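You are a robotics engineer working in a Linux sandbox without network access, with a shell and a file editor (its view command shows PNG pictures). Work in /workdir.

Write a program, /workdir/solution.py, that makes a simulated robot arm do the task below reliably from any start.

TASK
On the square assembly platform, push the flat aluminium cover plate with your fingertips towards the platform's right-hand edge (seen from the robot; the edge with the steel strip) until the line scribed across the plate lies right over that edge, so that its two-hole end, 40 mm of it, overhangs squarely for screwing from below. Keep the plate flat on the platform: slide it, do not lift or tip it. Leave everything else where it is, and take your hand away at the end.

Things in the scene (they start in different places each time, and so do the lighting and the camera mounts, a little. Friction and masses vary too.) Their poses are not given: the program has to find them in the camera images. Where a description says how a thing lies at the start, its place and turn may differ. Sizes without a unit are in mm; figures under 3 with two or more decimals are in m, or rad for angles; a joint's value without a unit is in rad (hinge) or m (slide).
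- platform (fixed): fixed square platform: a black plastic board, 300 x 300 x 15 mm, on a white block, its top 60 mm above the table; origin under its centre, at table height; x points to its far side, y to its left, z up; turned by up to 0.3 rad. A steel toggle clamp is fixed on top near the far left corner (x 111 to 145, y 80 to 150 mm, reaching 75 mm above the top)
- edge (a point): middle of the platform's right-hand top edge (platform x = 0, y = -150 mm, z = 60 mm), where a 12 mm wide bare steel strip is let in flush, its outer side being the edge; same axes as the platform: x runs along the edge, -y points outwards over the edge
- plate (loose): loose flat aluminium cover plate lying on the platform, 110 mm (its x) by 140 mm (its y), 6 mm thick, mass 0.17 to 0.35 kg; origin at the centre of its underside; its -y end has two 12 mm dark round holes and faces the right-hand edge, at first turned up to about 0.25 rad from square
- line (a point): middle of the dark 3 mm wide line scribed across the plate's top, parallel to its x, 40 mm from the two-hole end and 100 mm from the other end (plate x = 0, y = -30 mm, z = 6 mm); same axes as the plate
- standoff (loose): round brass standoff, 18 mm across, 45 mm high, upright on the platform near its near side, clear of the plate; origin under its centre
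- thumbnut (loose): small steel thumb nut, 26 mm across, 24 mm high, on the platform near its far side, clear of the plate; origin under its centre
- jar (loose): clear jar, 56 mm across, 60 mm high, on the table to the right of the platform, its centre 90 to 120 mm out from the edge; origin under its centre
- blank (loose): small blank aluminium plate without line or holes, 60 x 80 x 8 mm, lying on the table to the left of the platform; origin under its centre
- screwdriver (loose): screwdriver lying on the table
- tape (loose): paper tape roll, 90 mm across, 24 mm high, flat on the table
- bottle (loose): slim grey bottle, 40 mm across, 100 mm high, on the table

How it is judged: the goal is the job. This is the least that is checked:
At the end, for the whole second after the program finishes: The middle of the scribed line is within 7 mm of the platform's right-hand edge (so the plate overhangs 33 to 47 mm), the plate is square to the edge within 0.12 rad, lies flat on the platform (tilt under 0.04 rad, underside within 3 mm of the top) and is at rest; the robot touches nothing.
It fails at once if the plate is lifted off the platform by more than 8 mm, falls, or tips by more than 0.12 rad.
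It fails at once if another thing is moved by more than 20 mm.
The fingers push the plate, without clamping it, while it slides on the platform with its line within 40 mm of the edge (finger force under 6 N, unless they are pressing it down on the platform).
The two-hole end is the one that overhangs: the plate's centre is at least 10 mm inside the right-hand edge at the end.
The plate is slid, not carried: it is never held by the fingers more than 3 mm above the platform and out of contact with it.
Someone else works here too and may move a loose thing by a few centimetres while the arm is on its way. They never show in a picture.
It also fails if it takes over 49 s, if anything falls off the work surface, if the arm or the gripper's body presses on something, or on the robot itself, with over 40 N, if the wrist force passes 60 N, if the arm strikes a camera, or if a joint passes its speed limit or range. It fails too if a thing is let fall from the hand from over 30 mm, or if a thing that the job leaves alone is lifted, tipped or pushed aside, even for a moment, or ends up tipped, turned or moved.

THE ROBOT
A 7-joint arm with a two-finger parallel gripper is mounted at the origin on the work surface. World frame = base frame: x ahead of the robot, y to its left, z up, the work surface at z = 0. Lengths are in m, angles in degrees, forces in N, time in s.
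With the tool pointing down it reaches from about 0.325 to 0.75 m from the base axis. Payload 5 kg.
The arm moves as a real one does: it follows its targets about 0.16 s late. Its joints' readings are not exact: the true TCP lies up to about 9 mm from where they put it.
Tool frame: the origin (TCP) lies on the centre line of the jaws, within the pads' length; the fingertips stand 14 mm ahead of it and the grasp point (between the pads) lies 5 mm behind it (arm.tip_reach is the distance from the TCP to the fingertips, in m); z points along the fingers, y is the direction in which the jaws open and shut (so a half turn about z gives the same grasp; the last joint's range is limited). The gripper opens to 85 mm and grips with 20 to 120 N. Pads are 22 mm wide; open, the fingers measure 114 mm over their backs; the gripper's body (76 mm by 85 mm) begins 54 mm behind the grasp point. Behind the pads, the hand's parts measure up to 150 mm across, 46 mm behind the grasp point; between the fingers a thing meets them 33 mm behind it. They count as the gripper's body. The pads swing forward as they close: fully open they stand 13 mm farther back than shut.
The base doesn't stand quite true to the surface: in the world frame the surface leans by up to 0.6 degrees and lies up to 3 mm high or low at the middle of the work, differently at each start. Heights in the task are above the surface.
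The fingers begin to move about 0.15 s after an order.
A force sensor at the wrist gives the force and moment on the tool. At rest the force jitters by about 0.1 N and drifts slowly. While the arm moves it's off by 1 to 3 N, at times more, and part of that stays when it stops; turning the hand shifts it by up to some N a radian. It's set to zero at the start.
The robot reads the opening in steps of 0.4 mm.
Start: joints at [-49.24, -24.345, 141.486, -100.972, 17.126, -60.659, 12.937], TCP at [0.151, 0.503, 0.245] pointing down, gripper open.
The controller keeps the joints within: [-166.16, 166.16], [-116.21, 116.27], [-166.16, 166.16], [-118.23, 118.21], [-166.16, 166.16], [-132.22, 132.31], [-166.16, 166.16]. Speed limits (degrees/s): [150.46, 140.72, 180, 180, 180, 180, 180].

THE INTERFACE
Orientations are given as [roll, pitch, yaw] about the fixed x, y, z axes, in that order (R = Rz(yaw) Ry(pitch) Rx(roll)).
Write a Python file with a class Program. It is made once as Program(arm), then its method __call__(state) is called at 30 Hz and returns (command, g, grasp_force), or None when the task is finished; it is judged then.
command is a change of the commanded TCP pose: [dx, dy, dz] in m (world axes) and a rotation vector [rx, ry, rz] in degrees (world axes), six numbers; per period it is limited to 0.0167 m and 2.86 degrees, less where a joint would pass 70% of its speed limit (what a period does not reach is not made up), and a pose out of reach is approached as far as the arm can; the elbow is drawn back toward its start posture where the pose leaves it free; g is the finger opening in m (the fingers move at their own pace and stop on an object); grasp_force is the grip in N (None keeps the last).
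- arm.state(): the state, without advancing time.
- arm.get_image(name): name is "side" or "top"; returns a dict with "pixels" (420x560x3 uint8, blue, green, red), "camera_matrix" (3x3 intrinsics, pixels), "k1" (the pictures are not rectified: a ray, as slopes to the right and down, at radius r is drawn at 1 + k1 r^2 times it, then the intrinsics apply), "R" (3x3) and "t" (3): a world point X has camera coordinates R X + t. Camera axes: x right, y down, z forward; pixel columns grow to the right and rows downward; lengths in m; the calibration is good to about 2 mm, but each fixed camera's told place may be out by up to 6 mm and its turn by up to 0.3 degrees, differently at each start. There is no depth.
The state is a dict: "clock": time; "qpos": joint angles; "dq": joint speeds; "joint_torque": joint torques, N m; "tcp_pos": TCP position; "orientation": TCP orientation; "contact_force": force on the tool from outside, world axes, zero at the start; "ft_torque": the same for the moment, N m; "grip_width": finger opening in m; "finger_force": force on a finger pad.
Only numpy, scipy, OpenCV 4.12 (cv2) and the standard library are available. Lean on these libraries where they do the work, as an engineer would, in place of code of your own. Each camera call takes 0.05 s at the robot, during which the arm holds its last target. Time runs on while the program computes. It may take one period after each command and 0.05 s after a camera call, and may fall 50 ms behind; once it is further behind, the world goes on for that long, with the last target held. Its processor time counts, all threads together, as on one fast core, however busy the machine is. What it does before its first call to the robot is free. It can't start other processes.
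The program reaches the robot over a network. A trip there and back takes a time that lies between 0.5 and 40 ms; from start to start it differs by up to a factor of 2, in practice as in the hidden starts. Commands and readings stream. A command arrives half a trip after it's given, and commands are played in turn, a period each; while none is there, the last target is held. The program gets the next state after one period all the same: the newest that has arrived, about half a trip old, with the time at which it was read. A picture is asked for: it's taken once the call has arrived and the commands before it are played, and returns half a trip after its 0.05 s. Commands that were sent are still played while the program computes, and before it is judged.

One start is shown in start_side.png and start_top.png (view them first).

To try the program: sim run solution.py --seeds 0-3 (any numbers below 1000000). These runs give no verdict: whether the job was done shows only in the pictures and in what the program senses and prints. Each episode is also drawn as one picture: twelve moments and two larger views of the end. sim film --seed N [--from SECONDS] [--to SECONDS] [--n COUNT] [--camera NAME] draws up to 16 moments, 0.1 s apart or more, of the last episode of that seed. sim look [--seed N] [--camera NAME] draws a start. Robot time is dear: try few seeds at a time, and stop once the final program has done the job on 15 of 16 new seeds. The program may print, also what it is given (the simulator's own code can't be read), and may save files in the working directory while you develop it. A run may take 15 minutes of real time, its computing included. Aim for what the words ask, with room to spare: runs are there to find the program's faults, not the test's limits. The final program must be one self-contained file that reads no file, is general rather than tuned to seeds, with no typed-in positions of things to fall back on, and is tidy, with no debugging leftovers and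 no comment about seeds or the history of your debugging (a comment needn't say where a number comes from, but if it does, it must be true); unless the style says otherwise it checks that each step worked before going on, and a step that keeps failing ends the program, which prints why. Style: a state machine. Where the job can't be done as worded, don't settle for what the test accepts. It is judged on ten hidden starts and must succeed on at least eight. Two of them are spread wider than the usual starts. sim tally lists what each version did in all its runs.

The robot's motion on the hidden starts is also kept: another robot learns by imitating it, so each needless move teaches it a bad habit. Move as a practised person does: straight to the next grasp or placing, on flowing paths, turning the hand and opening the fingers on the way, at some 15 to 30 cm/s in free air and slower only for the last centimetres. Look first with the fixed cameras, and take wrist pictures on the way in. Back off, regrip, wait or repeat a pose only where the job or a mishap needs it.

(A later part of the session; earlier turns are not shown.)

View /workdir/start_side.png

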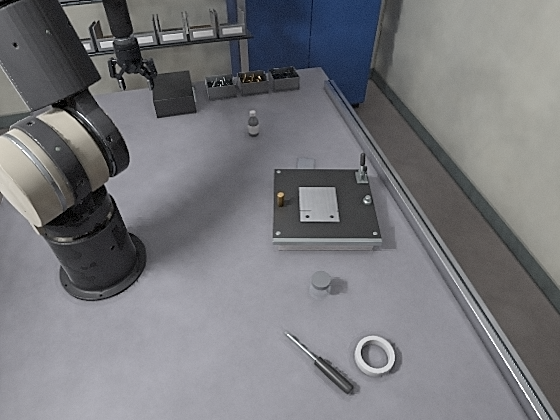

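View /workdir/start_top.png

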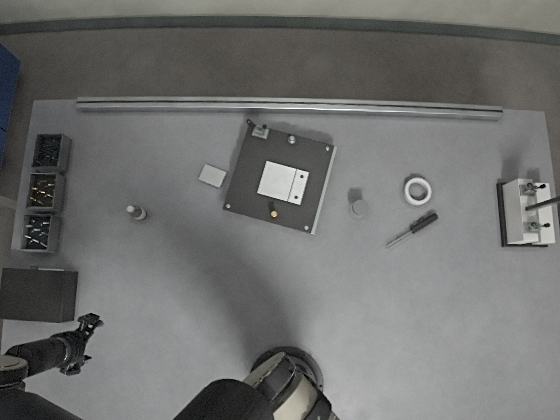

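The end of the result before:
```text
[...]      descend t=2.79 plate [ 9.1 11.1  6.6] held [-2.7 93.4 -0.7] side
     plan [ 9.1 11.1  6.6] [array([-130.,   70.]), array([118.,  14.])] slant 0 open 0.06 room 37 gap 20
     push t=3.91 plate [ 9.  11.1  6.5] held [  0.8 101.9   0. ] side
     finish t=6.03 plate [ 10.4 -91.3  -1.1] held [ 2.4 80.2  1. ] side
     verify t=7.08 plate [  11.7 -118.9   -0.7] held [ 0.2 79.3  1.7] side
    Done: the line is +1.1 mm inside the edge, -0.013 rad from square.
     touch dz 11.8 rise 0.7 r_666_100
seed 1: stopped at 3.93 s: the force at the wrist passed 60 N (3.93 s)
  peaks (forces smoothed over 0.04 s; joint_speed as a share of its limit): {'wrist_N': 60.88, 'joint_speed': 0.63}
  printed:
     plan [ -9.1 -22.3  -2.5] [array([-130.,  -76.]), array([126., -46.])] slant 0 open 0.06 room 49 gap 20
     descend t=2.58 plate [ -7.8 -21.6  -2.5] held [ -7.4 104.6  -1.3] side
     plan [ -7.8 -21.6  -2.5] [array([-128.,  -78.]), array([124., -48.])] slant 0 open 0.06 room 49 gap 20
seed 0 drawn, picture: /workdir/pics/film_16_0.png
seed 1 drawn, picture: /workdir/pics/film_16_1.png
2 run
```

```bash
cd /workdir; cat > tr.py <<'E'
import pickle,sys,numpy as np
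np.set_printoptions(precision=1,suppress=True,linewidth=200)
L=pickle.load(open(sys.argv[1],'rb'));a,b=map(float,sys.argv[2:4])
for n,s,t in L['tr']:
    if a<=s['clock']<=b: print(n[:5],'%.3f'%s['clock'],t[:3]*1e3,s['tcp_pos']*1e3,s['contact_force'],np.round(s['ft_torque']*100),'%.1f %.1f'%(s['finger_force'],s['grip_width']*1e3),s['orientation'])
E
python3 tr.py data/r_666_100.pkl 2.4 8.2
```

View /workdir/pics/film_16_0.png

```text
appro 2.400 [663.9 223.7 163.7] [623.4 244.9 183.9] [-0.4  0.1 -0.8] [-0. -0. -1.] 0.0 60.0 [179.8  -0.1  78.5]
appro 2.433 [670.6 220.1 159.9] [631.3 240.6 181.2] [-0.1  0.5 -0.7] [ 1.  1. -0.] 0.0 60.0 [179.8  -0.1  78.6]
appro 2.467 [676.6 216.8 156.2] [639.1 236.3 178.2] [-0.4  0.5  0.2] [ 0. -0. -0.] 0.0 60.0 [179.7  -0.1  78.7]
appro 2.500 [681.9 213.9 152.3] [646.8 232.1 175.1] [-0.7  0.1 -0.4] [ 1. -2.  0.] 0.0 60.0 [179.7  -0.1  78.7]
appro 2.533 [686.3 211.5 148.4] [654.3 227.9 171.7] [-1.9  0.   0.5] [ 1. -1.  0.] 0.0 60.0 [179.7  -0.1  78.8]
appro 2.567 [690.  209.5 144.4] [661.6 223.6 168. ] [ 0.1 -0.   0.6] [ 1. -4. -1.] 0.0 60.0 [179.7  -0.1  78.9]
appro 2.600 [692.6 208.1 140.5] [668.3 219.4 163.9] [-0.2 -0.6 -0.1] [-0. -2.  0.] 0.0 60.0 [179.7  -0.   78.9]
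appro 2.633 [694.2 207.2 136.6] [674.4 215.2 159.6] [ 0.4 -0.3  0. ] [-1. -5. -0.] 0.0 60.0 [179.8   0.   78.9]
appro 2.667 [694.8 206.9 133.1] [679.9 211.3 154.9] [ 0.2  0.1 -0.2] [-1. -4. -0.] 0.0 60.0 [179.8   0.1  78.9]
appro 2.700 [694.8 206.9 132.5] [684.5 207.8 150.1] [ 0.2  0.3 -0.8] [-3. -4. -1.] 0.0 60.0 [179.8   0.2  78.9]
desce 2.733 [694.9 206.9 129.5] [688.2 204.6 145.1] [ 0.9  0.1 -1.1] [-4. -5. -0.] 0.0 60.0 [179.9   0.2  78.9]
desce 2.825 [695.  206.9 126.2] [692.7 198.9 133.1] [-0.1 -0.6 -0.9] [-7. -3.  1.] 0.0 60.0 [-179.8    0.5   78.9]
desce 2.858 [695.1 207.  122.5] [693.1 198.7 130.5] [-0.3 -1.  -1.2] [-6. -1.  0.] 0.0 60.0 [-179.7    0.6   79. ]
desce 2.892 [695.3 207.1 118.5] [693.4 199.6 129. ] [-0.4 -0.7 -0.7] [-2. -0. -1.] 0.0 60.0 [-179.7    0.5   79.1]
desce 2.925 [695.5 207.1 114.2] [693.9 201.3 128.4] [ 0.2 -0.3 -0.7] [-2. -2. -1.] 0.0 60.0 [-179.8    0.4   79.2]
desce 2.958 [695.6 207.2 109.5] [694.6 203.5 128.3] [-0.6 -0.   0.3] [-1.  1. -1.] 0.0 60.0 [-179.9    0.2   79.3]
desce 2.992 [695.7 207.2 105.2] [695.6 206.  128. ] [-0.5 -0.1  0.4] [2. 1. 0.] 0.0 60.0 [179.9  -0.   79.5]
desce 3.025 [695.8 207.2 101.2] [696.4 208.2 127.3] [-0.3 -0.1  1.1] [ 2. -1.  0.] 0.0 60.0 [179.7  -0.3  79.6]
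desce 3.058 [695.9 207.2  97.5] [697.  210.  125.7] [0.3 0.7 1.1] [ 3. -2. -0.] 0.0 60.0 [179.6  -0.4  79.7]
desce 3.092 [695.9 207.3  94.2] [697.4 211.1 123. ] [-0.2  1.4  0.9] [ 3. -0.  0.] 0.0 60.0 [179.6  -0.5  79.7]
desce 3.125 [695.9 207.3  91.3] [697.5 211.7 119.4] [-0.2  0.2  0.3] [-2. -0.  0.] 0.0 60.0 [179.6  -0.6  79.8]
desce 3.158 [696.  207.3  88.7] [697.3 211.8 114.9] [-0.6  0.4  0. ] [ 0. -1. -1.] 0.0 60.0 [179.6  -0.5  79.8]
desce 3.192 [696.  207.3  86.4] [696.9 211.6 109.9] [-0.5 -0.1  0.5] [ 1. -0.  0.] 0.0 60.0 [179.7  -0.5  79.8]
desce 3.225 [696.  207.3  84.6] [696.3 211.2 104.6] [-0.5 -0.4  0.5] [ 1.  0. -1.] 0.0 60.0 [179.8  -0.3  79.8]
desce 3.258 [696.  207.3  83.1] [695.8 210.5  99.4] [-0.   0.5 -0.1] [ 2. -1. -0.] 0.0 60.0 [179.9  -0.2  79.8]
desce 3.292 [696.  207.3  81.9] [695.3 209.7  94.5] [-0.4  0.1 -0.8] [ 0.  1. -0.] 0.0 60.0 [180.   -0.   79.7]
desce 3.325 [696.  207.3  81.5] [694.9 208.8  90.1] [ 0.  -0.5 -0.9] [1. 1. 0.] 0.0 60.0 [-179.9    0.1   79.7]
touch 3.358 [696.  207.3  81. ] [694.6 208.1  86.4] [-0.8 -0.6 -1.1] [-0.  1.  0.] 0.0 60.0 [-179.9    0.2   79.7]
touch 3.392 [696.  207.3  80.5] [694.4 207.4  83.5] [-0.9 -0.1 -0.7] [0. 2. 1.] 0.0 60.0 [-179.8    0.3   79.7]
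touch 3.425 [696.  207.3  80. ] [694.4 206.9  81.5] [-0.9 -0.  -0.8] [ 1.  1. -0.] 0.0 60.0 [-179.8    0.3   79.6]
touch 3.458 [696.  207.3  79.5] [694.5 206.7  80.2] [-0.8  0.3 -0.5] [0. 2. 1.] 0.0 60.0 [-179.8    0.3   79.6]
touch 3.492 [696.  207.3  79. ] [694.8 206.6  79.7] [-1.3  0.5  0. ] [-0. 10.  1.] 0.3 60.0 [-179.8    0.3   79.6]
touch 3.525 [696.  207.3  78.5] [695.1 206.6  79.7] [-1.6  0.2  0.7] [-4. 17. -2.] 0.5 60.0 [-179.9    0.2   79.6]
touch 3.558 [696.  207.3  78. ] [695.5 206.8  79.9] [-0.6  0.1 -0.3] [2. 1. 0.] 0.0 60.0 [-179.9    0.1   79.6]
touch 3.592 [696.  207.3  77.5] [695.9 207.1  80.2] [-0.7  0.6 -0.2] [ 1.  0. -0.] 0.0 60.0 [-180.     0.1   79.6]
touch 3.625 [696.  207.3  77. ] [696.3 207.4  80.5] [-0.7  0.  -0.5] [-0.  1.  0.] 0.0 60.0 [180.   -0.   79.6]
touch 3.658 [696.  207.3  76.5] [696.5 207.6  80.6] [-0.6  0.1 -0.4] [ 1. -0. -1.] 0.0 60.0 [179.9  -0.1  79.6]
touch 3.692 [696.  207.3  76. ] [696.6 207.8  80.5] [-0.6  0.2 -0.2] [ 1.  0. -0.] 0.0 60.0 [179.9  -0.1  79.6]
touch 3.725 [696.  207.3  75.5] [696.7 207.9  80.3] [-0.8  0.2 -0.3] [ 1.  1. -0.] 0.0 60.0 [179.9  -0.1  79.6]
touch 3.758 [696.  207.3  75. ] [696.7 208.   80. ] [-0.5  0.2 -0.2] [1. 0. 1.] 0.0 60.0 [179.9  -0.1  79.6]
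touch 3.792 [696.  207.3  74.5] [696.7 208.1  79.6] [-0.5  0.  -0. ] [ 0.  1. -1.] 0.0 60.0 [179.9  -0.2  79.6]
touch 3.825 [696.  207.3  81.2] [696.9 208.1  79.2] [-4.2 -1.5 29. ] [-48. -16.  -9.] 14.5 60.0 [179.9  -0.2  79.6]
push 3.858 [695.9 207.1  81.3] [697.  208.1  79. ] [-11.9   0.4  65.4] [-18.  91.  -9.] 32.7 60.0 [179.9  -0.1  79.6]
push 3.942 [695.8 206.6  81.4] [696.9 208.   79.3] [-6.6  2.6 21.7] [33. 45.  3.] 11.0 60.0 [179.9  -0.1  79.6]
push 3.975 [695.7 206.   81.4] [696.7 208.   79.5] [-1.2  1.6  1.2] [26.  5.  4.] 0.7 60.0 [179.9  -0.1  79.6]
push 4.008 [695.6 205.1  81.4] [696.6 208.   79.9] [-0.5  0.4 -0. ] [-0.  0. -2.] 0.0 60.0 [179.9  -0.1  79.6]
push 4.042 [695.4 204.   81.4] [696.4 208.   80.3] [-0.6  0.4  0. ] [1. 0. 0.] 0.0 60.0 [179.9  -0.1  79.6]
push 4.075 [695.1 202.7  81.4] [696.2 207.9  80.6] [-0.5  0.5  0.1] [ 2.  1. -0.] 0.0 60.0 [180.   -0.1  79.6]
push 4.108 [694.8 201.2  81.4] [696.  207.6  80.8] [-0.2  0.6  0.1] [ 3. -1. -0.] 0.0 60.0 [180.   -0.1  79.6]
push 4.142 [694.5 199.4  81.4] [695.6 207.   80.8] [-0.3  0.2 -0.2] [ 2. -1. -1.] 0.0 60.0 [-180.    -0.1   79.6]
push 4.175 [694.2 197.4  81.4] [695.1 206.1  80.8] [-0.4  0.4 -0.1] [ 3.  1. -0.] 0.0 60.0 [-179.9   -0.    79.6]
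push 4.208 [693.8 195.3  81.4] [694.5 204.9  80.7] [-0.2  0.5 -0.1] [ 2.  1. -1.] 0.0 60.0 [-179.9   -0.    79.6]
push 4.242 [693.3 193.   81.4] [694.2 203.6  80.7] [-0.2  0.2  0.1] [ 4. -0. -1.] 0.0 60.0 [-179.9    0.    79.6]
push 4.275 [692.9 190.7  81.4] [694.  202.1  80.6] [-0.1  0.4 -0. ] [1. 0. 0.] 0.0 60.0 [-179.9    0.    79.6]
push 4.308 [692.5 188.4  81.4] [693.8 200.4  80.6] [-0.2  0.5 -0.7] [ 1. -0.  1.] 0.0 60.0 [-179.9    0.    79.6]
push 4.342 [692.1 186.1  81.4] [693.5 198.4  80.6] [-0.8  0.2 -0.8] [ 2. -0.  1.] 0.0 60.0 [-179.9    0.    79.6]
push 4.375 [691.7 183.8  81.4] [693.2 196.3  80.7] [-0.9  0.8 -0.4] [ 1.  1. -0.] 0.0 60.0 [-179.9    0.    79.6]
push 4.408 [691.3 181.5  81.4] [693.  194.   80.9] [-0.9  0.8 -0.4] [2. 1. 0.] 0.0 60.0 [-179.9    0.    79.6]
push 4.442 [691.  179.2  81.4] [692.7 191.6  81.2] [-0.3  0.1 -0.3] [ 0. -1.  1.] 0.0 60.0 [-179.9    0.    79.5]
push 4.475 [690.7 176.9  81.4] [692.5 189.3  81.5] [-0.1  0.6 -0.4] [ 1. -0. -0.] 0.0 60.0 [-180.    -0.    79.5]
push 4.508 [690.4 174.6  81.4] [692.3 187.   81.8] [-0.1  0.2 -0.2] [ 0. -1. -0.] 0.0 60.0 [-180.    -0.    79.5]
push 4.542 [690.2 172.3  81.4] [692.1 184.8  82. ] [-0.2  1.1 -0.3] [ 7.  1. -0.] 0.1 60.0 [180.   -0.   79.5]
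push 4.575 [689.9 170.   81.4] [691.8 182.5  82.3] [-0.4  1.1 -0.4] [15. -0. -2.] 0.3 60.0 [180.   -0.1  79.4]
push 4.608 [689.7 167.7  81.4] [691.5 180.3  82.4] [-0.4  1.1 -0. ] [14. -1.  0.] 0.2 60.0 [180.   -0.1  79.3]
push 4.642 [689.5 165.4  81.4] [691.3 178.1  82.5] [-0.1  0.8 -0.3] [12. -2.  0.] 0.2 60.0 [180.   -0.1  79.3]
push 4.675 [689.3 163.1  81.4] [691.  175.8  82.5] [-0.4  0.6 -0.2] [14. -2. -1.] 0.2 60.0 [180.   -0.1  79.2]
push 4.708 [689.2 160.8  81.4] [690.7 173.5  82.4] [-0.4  0.6  0.6] [12. -3.  0.] 0.3 60.0 [180.   -0.   79.1]
push 4.742 [689.  158.5  81.4] [690.5 171.1  82.3] [-0.2  0.6  0.7] [14. -3.  0.] 0.5 60.0 [179.9  -0.   78.9]
push 4.775 [688.8 156.2  81.4] [690.3 168.7  82.2] [-0.5  0.6  1.9] [15. -2. -0.] 1.0 60.0 [179.9   0.   78.8]
push 4.808 [688.7 154.   81.4] [690.1 166.4  82. ] [-0.3  1.2  3.5] [22. -3. -1.] 1.8 60.0 [179.9   0.   78.6]
push 4.842 [688.5 151.7  81.5] [689.9 164.1  81.9] [-0.1  1.8  5.4] [26. -4.  0.] 2.6 60.0 [180.    0.   78.4]
push 4.875 [688.4 149.4  81.6] [689.7 161.9  81.8] [-0.1  1.9  6.5] [29. -3. -0.] 3.1 60.0 [180.    0.   78.2]
push 4.908 [688.2 147.2  81.7] [689.5 159.6  81.8] [0.4 2.2 7.1] [32. -1. -1.] 3.3 60.0 [179.9   0.   78. ]
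push 4.942 [688.  144.9  81.8] [689.4 157.4  81.8] [0.2 2.6 7.1] [31. -2. -0.] 3.2 60.0 [179.9   0.   77.8]
push 4.975 [687.9 142.7  81.9] [689.2 155.1  81.8] [-0.1  1.8  6.1] [30. -3. -0.] 3.0 60.0 [179.9   0.   77.6]
push 5.008 [687.7 140.4  82. ] [689.  152.8  81.8] [0.3 1.7 5.3] [26. -3. -1.] 2.6 60.0 [180.    0.   77.4]
push 5.042 [687.5 138.1  82. ] [688.8 150.5  81.8] [0.1 1.4 4.3] [24. -3. -0.] 2.1 60.0 [180.    0.   77.1]
push 5.075 [687.3 135.9  82. ] [688.6 148.2  81.9] [0.1 0.9 2.8] [18. -4.  0.] 1.6 60.0 [180.    0.   76.9]
push 5.108 [687.  133.6  82. ] [688.4 145.9  81.9] [-0.7  1.2  1.9] [17. -5. -1.] 1.2 60.0 [180.    0.   76.6]
push 5.142 [686.8 131.4  82. ] [688.1 143.6  81.9] [-0.8  0.6  0.6] [14. -5.  1.] 1.0 60.0 [180.    0.   76.3]
push 5.175 [686.5 129.1  82. ] [687.9 141.3  81.9] [-0.5  0.1  1.1] [14. -3. -0.] 0.8 60.0 [180.    0.   76.1]
push 5.208 [686.2 126.8  82. ] [687.6 139.   81.9] [-0.1  0.4  0.8] [13. -4.  0.] 0.7 60.0 [180.    0.   75.8]
push 5.242 [685.9 124.6  82. ] [687.4 136.8  81.9] [0.3 0.5 0.8] [13. -5. -1.] 0.6 60.0 [180.    0.   75.5]
push 5.275 [685.5 122.3  82. ] [687.1 134.5  81.9] [-0.   0.5  0.5] [11. -4. -0.] 0.5 60.0 [-180.     0.    75.3]
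push 5.308 [685.1 120.   82. ] [686.9 132.2  81.9] [ 0.5  0.6 -0.2] [12. -6. -1.] 0.5 60.0 [-180.    0.   75.]
push 5.342 [684.7 117.8  82. ] [686.6 130.   81.9] [-0.1  1.1  0.4] [14. -4. -0.] 0.4 60.0 [-180.     0.    74.8]
push 5.375 [684.2 115.5  82. ] [686.3 127.7  81.9] [-0.1  1.2  0.5] [12. -4. -1.] 0.4 60.0 [-180.     0.    74.6]
push 5.408 [683.8 113.2  82. ] [685.9 125.5  81.9] [-0.2  1.2 -0.2] [12. -5. -0.] 0.3 60.0 [-180.     0.    74.4]
push 5.442 [683.3 111.   82. ] [685.6 123.2  81.9] [-0.   0.5  0.3] [10. -6.  1.] 0.3 60.0 [-180.     0.    74.1]
push 5.475 [682.7 108.7  82. ] [685.2 121.   81.9] [-0.   0.8 -0. ] [11. -4.  1.] 0.2 60.0 [-180.     0.    73.9]
push 5.508 [682.1 106.4  82. ] [684.8 118.7  81.9] [-0.1  0.3 -0.1] [10. -4. -1.] 0.2 60.0 [-180.     0.    73.8]
push 5.542 [681.5 104.2  82. ] [684.4 116.5  81.9] [0.1 0.7 0.1] [11. -5. -0.] 0.2 60.0 [-180.     0.    73.6]
push 5.575 [680.9 102.   82. ] [683.9 114.2  81.9] [-0.1  0.8  0.2] [11. -5. -1.] 0.2 60.0 [-180.     0.    73.5]
push 5.608 [680.2  99.7  82. ] [683.4 112.   82. ] [0.  1.1 0.1] [11. -4. -1.] 0.2 60.0 [-180.     0.    73.4]
push 5.642 [679.5  97.5  82. ] [682.9 109.7  82. ] [-0.4  0.8 -0.2] [10. -5. -1.] 0.2 60.0 [-180.     0.    73.3]
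push 5.675 [678.8  95.3  82. ] [682.3 107.5  82. ] [0.5 0.6 0.1] [12. -4. -0.] 0.2 60.0 [-180.     0.    73.2]
push 5.708 [678.2  93.   82. ] [681.8 105.3  82.1] [0.5 0.1 0.1] [ 9. -6.  0.] 0.2 60.0 [-180.     0.    73.1]
push 5.742 [677.5  90.8  82. ] [681.2 103.   82.1] [0.4 0.5 0.5] [11. -4.  0.] 0.2 60.0 [180.    0.   73.1]
push 5.775 [676.8  88.6  82. ] [680.5 100.7  82.2] [ 0.   0.5 -0.1] [12. -5. -1.] 0.2 60.0 [180.   0.  73.]
push 5.808 [676.2  86.7  82. ] [679.9  98.5  82.2] [ 0.2  1.  -0. ] [12. -4. -1.] 0.2 60.0 [180.   0.  73.]
push 5.842 [675.7  84.9  82. ] [679.3  96.2  82.3] [ 0.5  0.6 -0.4] [11. -6. -1.] 0.2 60.0 [180.   0.  73.]
push 5.875 [675.2  83.4  82. ] [678.7  93.9  82.4] [0.5 0.5 0.1] [10. -5. -0.] 0.2 60.0 [180.  -0.  73.]
push 5.908 [674.8  82.2  82. ] [678.1  91.7  82.5] [0.3 0.3 0.1] [10. -4. -0.] 0.2 60.0 [180.  -0.  73.]
push 5.942 [674.5  81.1  82. ] [677.5  89.6  82.7] [ 0.6  0.4 -0. ] [ 7. -5. -1.] 0.2 60.0 [180.   -0.   72.9]
finis 5.975 [674.2  80.2  82. ] [677.   87.6  82.7] [0.3 0.2 0.3] [ 9. -3. -0.] 0.2 60.0 [180.   -0.   72.9]
finis 6.058 [673.9  79.3  82. ] [675.7  83.8  82.9] [ 0.1  0.6 -0.2] [ 7. -4. -0.] 0.2 60.0 [180.   -0.1  72.9]
finis 6.092 [673.5  78.2  82. ] [675.4  82.8  82.9] [ 0.2  0.9 -0.5] [ 8. -4. -1.] 0.2 60.0 [180.   -0.1  72.9]
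finis 6.125 [673.1  77.1  82. ] [675.2  82.   82.9] [ 0.   0.9 -0.3] [11. -4. -1.] 0.2 60.0 [180.   -0.1  72.9]
finis 6.158 [672.7  76.   82. ] [674.9  81.2  82.8] [-0.   1.1  0.5] [13. -4. -2.] 0.4 60.0 [180.   -0.1  73. ]
finis 6.192 [672.3  74.9  82. ] [674.6  80.5  82.6] [0.4 1.2 2.9] [19. -7. -1.] 1.5 60.0 [180.   -0.1  73. ]
finis 6.225 [671.9  73.8  82.1] [674.3  79.8  82.4] [0.6 1.8 7.6] [ 31. -13.  -1.] 3.5 60.0 [180.   -0.   73.1]
finis 6.258 [671.5  72.7  82.2] [674.   79.   82.2] [ 0.7  3.1 12.4] [ 46. -14.  -2.] 5.6 60.0 [180.   -0.   73.1]
finis 6.292 [671.1  71.6  82.3] [673.7  78.2  82.1] [ 0.9  3.6 14.8] [ 55. -15.  -3.] 6.6 60.0 [180.   -0.   73.2]
finis 6.325 [670.7  70.5  82.4] [673.4  77.3  82.1] [ 0.8  3.8 14.8] [ 55. -14.  -2.] 6.4 60.0 [180.   -0.   73.3]
finis 6.358 [670.3  69.4  82.5] [673.   76.3  82.2] [ 1.2  3.4 12.5] [ 47. -16.  -1.] 5.6 60.0 [179.9  -0.   73.3]
finis 6.392 [670.   68.3  82.6] [672.6  75.2  82.3] [ 1.1  2.7 10.1] [ 39. -15.  -0.] 4.6 60.0 [180.   -0.   73.4]
finis 6.425 [669.6  67.2  82.7] [672.2  74.1  82.3] [0.3 2.3 7.8] [ 33. -13.   0.] 3.6 60.0 [180.   -0.   73.4]
finis 6.458 [669.2  66.1  82.8] [671.7  73.   82.4] [0.5 2.  5.9] [ 28. -11.   1.] 2.8 60.0 [180.   -0.   73.4]
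finis 6.492 [668.8  65.   82.8] [671.2  71.8  82.5] [0.1 1.7 4.3] [24. -9.  0.] 2.1 60.0 [180.   -0.   73.5]
finis 6.525 [668.4  63.9  82.8] [670.7  70.6  82.5] [0.1 1.  3. ] [18. -8. -0.] 1.5 60.0 [180.   -0.   73.5]
finis 6.558 [668.   62.8  82.8] [670.2  69.4  82.6] [-0.4  0.7  1.9] [16. -8.  0.] 1.1 60.0 [180.   -0.   73.6]
finis 6.592 [667.7  61.8  82.8] [669.8  68.3  82.6] [-0.   1.   1.2] [15. -6. -1.] 0.8 60.0 [-180.     0.    73.6]
finis 6.625 [667.4  61.   82.8] [669.4  67.1  82.6] [-0.2  1.1  1.2] [14. -5. -1.] 0.7 60.0 [-180.     0.    73.6]
finis 6.658 [667.1  60.2  82.8] [668.9  65.9  82.6] [0.6 1.2 0.7] [13. -7. -0.] 0.5 60.0 [-180.     0.    73.7]
finis 6.692 [666.9  59.5  82.8] [668.5  64.8  82.6] [0.7 1.1 0.5] [11. -6. -0.] 0.4 60.0 [-180.     0.    73.7]
finis 6.725 [666.7  59.   82.8] [668.1  63.6  82.7] [0.3 0.9 0.2] [11. -6. -0.] 0.3 60.0 [-180.     0.    73.8]
finis 6.758 [666.5  58.6  82.8] [667.8  62.6  82.7] [-0.2  0.8 -0. ] [10. -4. -0.] 0.2 60.0 [-180.     0.    73.8]
finis 6.792 [666.4  58.3  82.8] [667.5  61.6  82.8] [-0.3  0.6 -0.3] [10. -3.  0.] 0.2 60.0 [-180.     0.    73.8]
finis 6.825 [666.4  58.2  82.8] [667.3  60.8  82.9] [ 0.   0.7 -0.2] [ 9. -2. -1.] 0.2 60.0 [-180.     0.    73.8]
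finis 6.858 [666.4  58.2  82.8] [667.1  60.1  82.9] [-0.1  0.8 -0.1] [11. -3. -1.] 0.2 60.0 [-180.     0.    73.9]
finis 6.892 [666.4  58.2  82.8] [666.9  59.5  83. ] [-0.1  0.8  0.3] [11. -3. -0.] 0.2 60.0 [-180.    -0.    73.9]
finis 6.925 [666.4  58.2  82.8] [666.8  59.   83.1] [-0.3  1.   0.1] [ 9. -3. -0.] 0.2 60.0 [180.   -0.   73.9]
finis 6.958 [666.4  58.2  82.8] [666.7  58.7  83.1] [-0.3  0.7  0. ] [11. -2. -0.] 0.2 60.0 [180.   -0.   73.9]
finis 6.992 [666.4  58.2  82.8] [666.6  58.5  83.1] [-0.1  0.8  0. ] [10. -3. -0.] 0.2 60.0 [180.   -0.   73.9]
withd 7.025 [666.5  58.7  83.1] [666.6  58.4  83.1] [-0.1  0.8 -0.1] [10. -3.  0.] 0.2 60.0 [180.   -0.   73.9]
withd 7.108 [666.8  59.7  84. ] [666.5  58.3  83.1] [-0.3  1.1  0.3] [11. -3. -1.] 0.4 60.0 [180.  -0.  74.]
withd 7.142 [667.1  60.7  85.7] [666.5  58.3  83. ] [-0.2  1.   0.5] [12. -4.  0.] 0.4 60.0 [180.  -0.  74.]
withd 7.175 [667.4  61.7  88.1] [666.5  58.3  83. ] [-0.2  1.1  0.3] [13. -3. -2.] 0.4 60.0 [180.  -0.  74.]
withd 7.208 [667.6  62.6  91.3] [666.5  58.3  83.1] [-0.2  0.8  0.3] [10. -3. -1.] 0.4 60.0 [180.  -0.  74.]
withd 7.242 [667.9  63.4  95.2] [666.4  58.4  83.2] [ 0.   0.3 -0.7] [ 0. -2. -2.] 0.0 60.0 [-180.     0.    73.9]
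withd 7.275 [668.1  64.1  99.8] [666.1  58.7  83.7] [-0.2 -0.  -0.9] [-1. -0.  1.] 0.0 60.0 [-179.9    0.    73.9]
withd 7.308 [668.3  64.8 105.1] [665.9  59.3  84.8] [-0.2 -0.1 -0.9] [-1. -1. -1.] 0.0 60.0 [-179.8    0.1   73.9]
withd 7.342 [668.4  65.4 111.1] [665.9  59.9  86.5] [ 0.2 -0.3 -0.9] [-2.  1. -0.] 0.0 60.0 [-179.8    0.1   73.9]
withd 7.375 [668.6  66.  117.7] [666.   60.7  89.1] [ 0.1  0.2 -0.9] [-0. -1. -0.] 0.0 60.0 [-179.8    0.2   73.9]
withd 7.408 [668.7  66.4 125.1] [666.3  61.5  92.4] [-0.4  0.5 -0.9] [ 0. -1.  0.] 0.0 60.0 [-179.8    0.2   73.9]
withd 7.442 [668.8  66.8 133. ] [666.6  62.4  96.6] [-0.4  0.7 -1.3] [-2. -2.  0.] 0.0 60.0 [-179.8    0.2   74. ]
withd 7.475 [668.9  67.1 141.6] [666.9  63.3 101.7] [-0.2  0.6 -0.8] [ 0. -2. -0.] 0.0 60.0 [-179.8    0.2   74. ]
withd 7.508 [669.   67.4 149.4] [667.2  64.2 107.6] [-0.3  0.7 -1. ] [ 0. -2. -1.] 0.0 60.0 [-179.8    0.2   74. ]
withd 7.542 [669.   67.5 156.5] [667.6  65.1 114.2] [ 0.   0.8 -1.2] [ 2. -2. -0.] 0.0 60.0 [-179.8    0.2   74. ]
withd 7.575 [669.1  67.6 162.9] [667.9  65.9 121.5] [ 0.3  0.6 -1.5] [ 1. -2.  0.] 0.0 60.0 [-179.9    0.2   74. ]
withd 7.608 [669.1  67.7 168.7] [668.3  66.7 129.3] [-0.4  0.3 -1. ] [ 0.  0. -1.] 0.0 60.0 [-179.9    0.1   74. ]
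withd 7.642 [669.1  67.7 173.7] [668.7  67.3 137.4] [-0.3 -0.  -0.5] [ 2. -1. -2.] 0.0 60.0 [-180.     0.1   74. ]
withd 7.675 [669.1  67.8 178. ] [669.2  67.9 145.5] [-1.1  0.4 -0.2] [ 1. -1. -1.] 0.0 60.0 [180.   -0.   74.1]
withd 7.708 [669.1  67.8 181.5] [669.7  68.3 153.3] [-0.3  1.   0.1] [ 0. -1. -0.] 0.0 60.0 [179.9  -0.1  74.1]
withd 7.742 [669.1  67.8 184.4] [670.1  68.7 160.6] [-0.3  0.7  0.6] [ 2. -1. -1.] 0.0 60.0 [179.8  -0.2  74.1]
withd 7.775 [669.1  67.8 186.4] [670.4  68.9 167.3] [-0.2  0.7  0.5] [ 1. -1. -1.] 0.0 60.0 [179.8  -0.3  74.1]
withd 7.808 [669.1  67.8 187.5] [670.6  69.1 173.2] [0.4 0.5 0.4] [-1. -2. -0.] 0.0 60.0 [179.7  -0.3  74. ]
withd 7.842 [669.1  67.8 187.5] [670.8  69.2 178.2] [0.2 0.4 1. ] [ 0. -1. -1.] 0.0 60.0 [179.7  -0.4  74. ]
withd 7.875 [669.1  67.8 187.5] [670.8  69.2 182.2] [0.1 0.7 1.3] [-0.  0.  0.] 0.0 60.0 [179.7  -0.4  74. ]
withd 7.908 [669.1  67.8 187.5] [670.8  69.1 185.2] [-0.   0.9  1.2] [ 1. -0. -0.] 0.0 60.0 [179.7  -0.4  74. ]
withd 7.942 [669.1  67.8 187.5] [670.7  69.  187.2] [-0.3  0.3  0.8] [ 0. -1. -1.] 0.0 60.0 [179.7  -0.4  74. ]
withd 7.975 [669.1  67.8 187.5] [670.5  68.8 188.2] [-0.4 -0.   0.6] [-0. -1.  0.] 0.0 60.0 [179.7  -0.3  74. ]
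withd 8.008 [669.1  67.8 187.5] [670.1  68.6 188.4] [-0.3 -0.   0.3] [0. 1. 0.] 0.0 60.0 [179.8  -0.3  74. ]
withd 8.042 [669.1  67.8 187.5] [669.8  68.3 188.1] [-0.1  0.3  0.2] [ 0. -2.  0.] 0.0 60.0 [179.9  -0.2  74. ]
withd 8.075 [669.1  67.8 187.5] [669.4  68.1 187.6] [ 0.   0.6 -0. ] [ 1. -0.  1.] 0.0 60.0 [179.9  -0.1  74. ]
```

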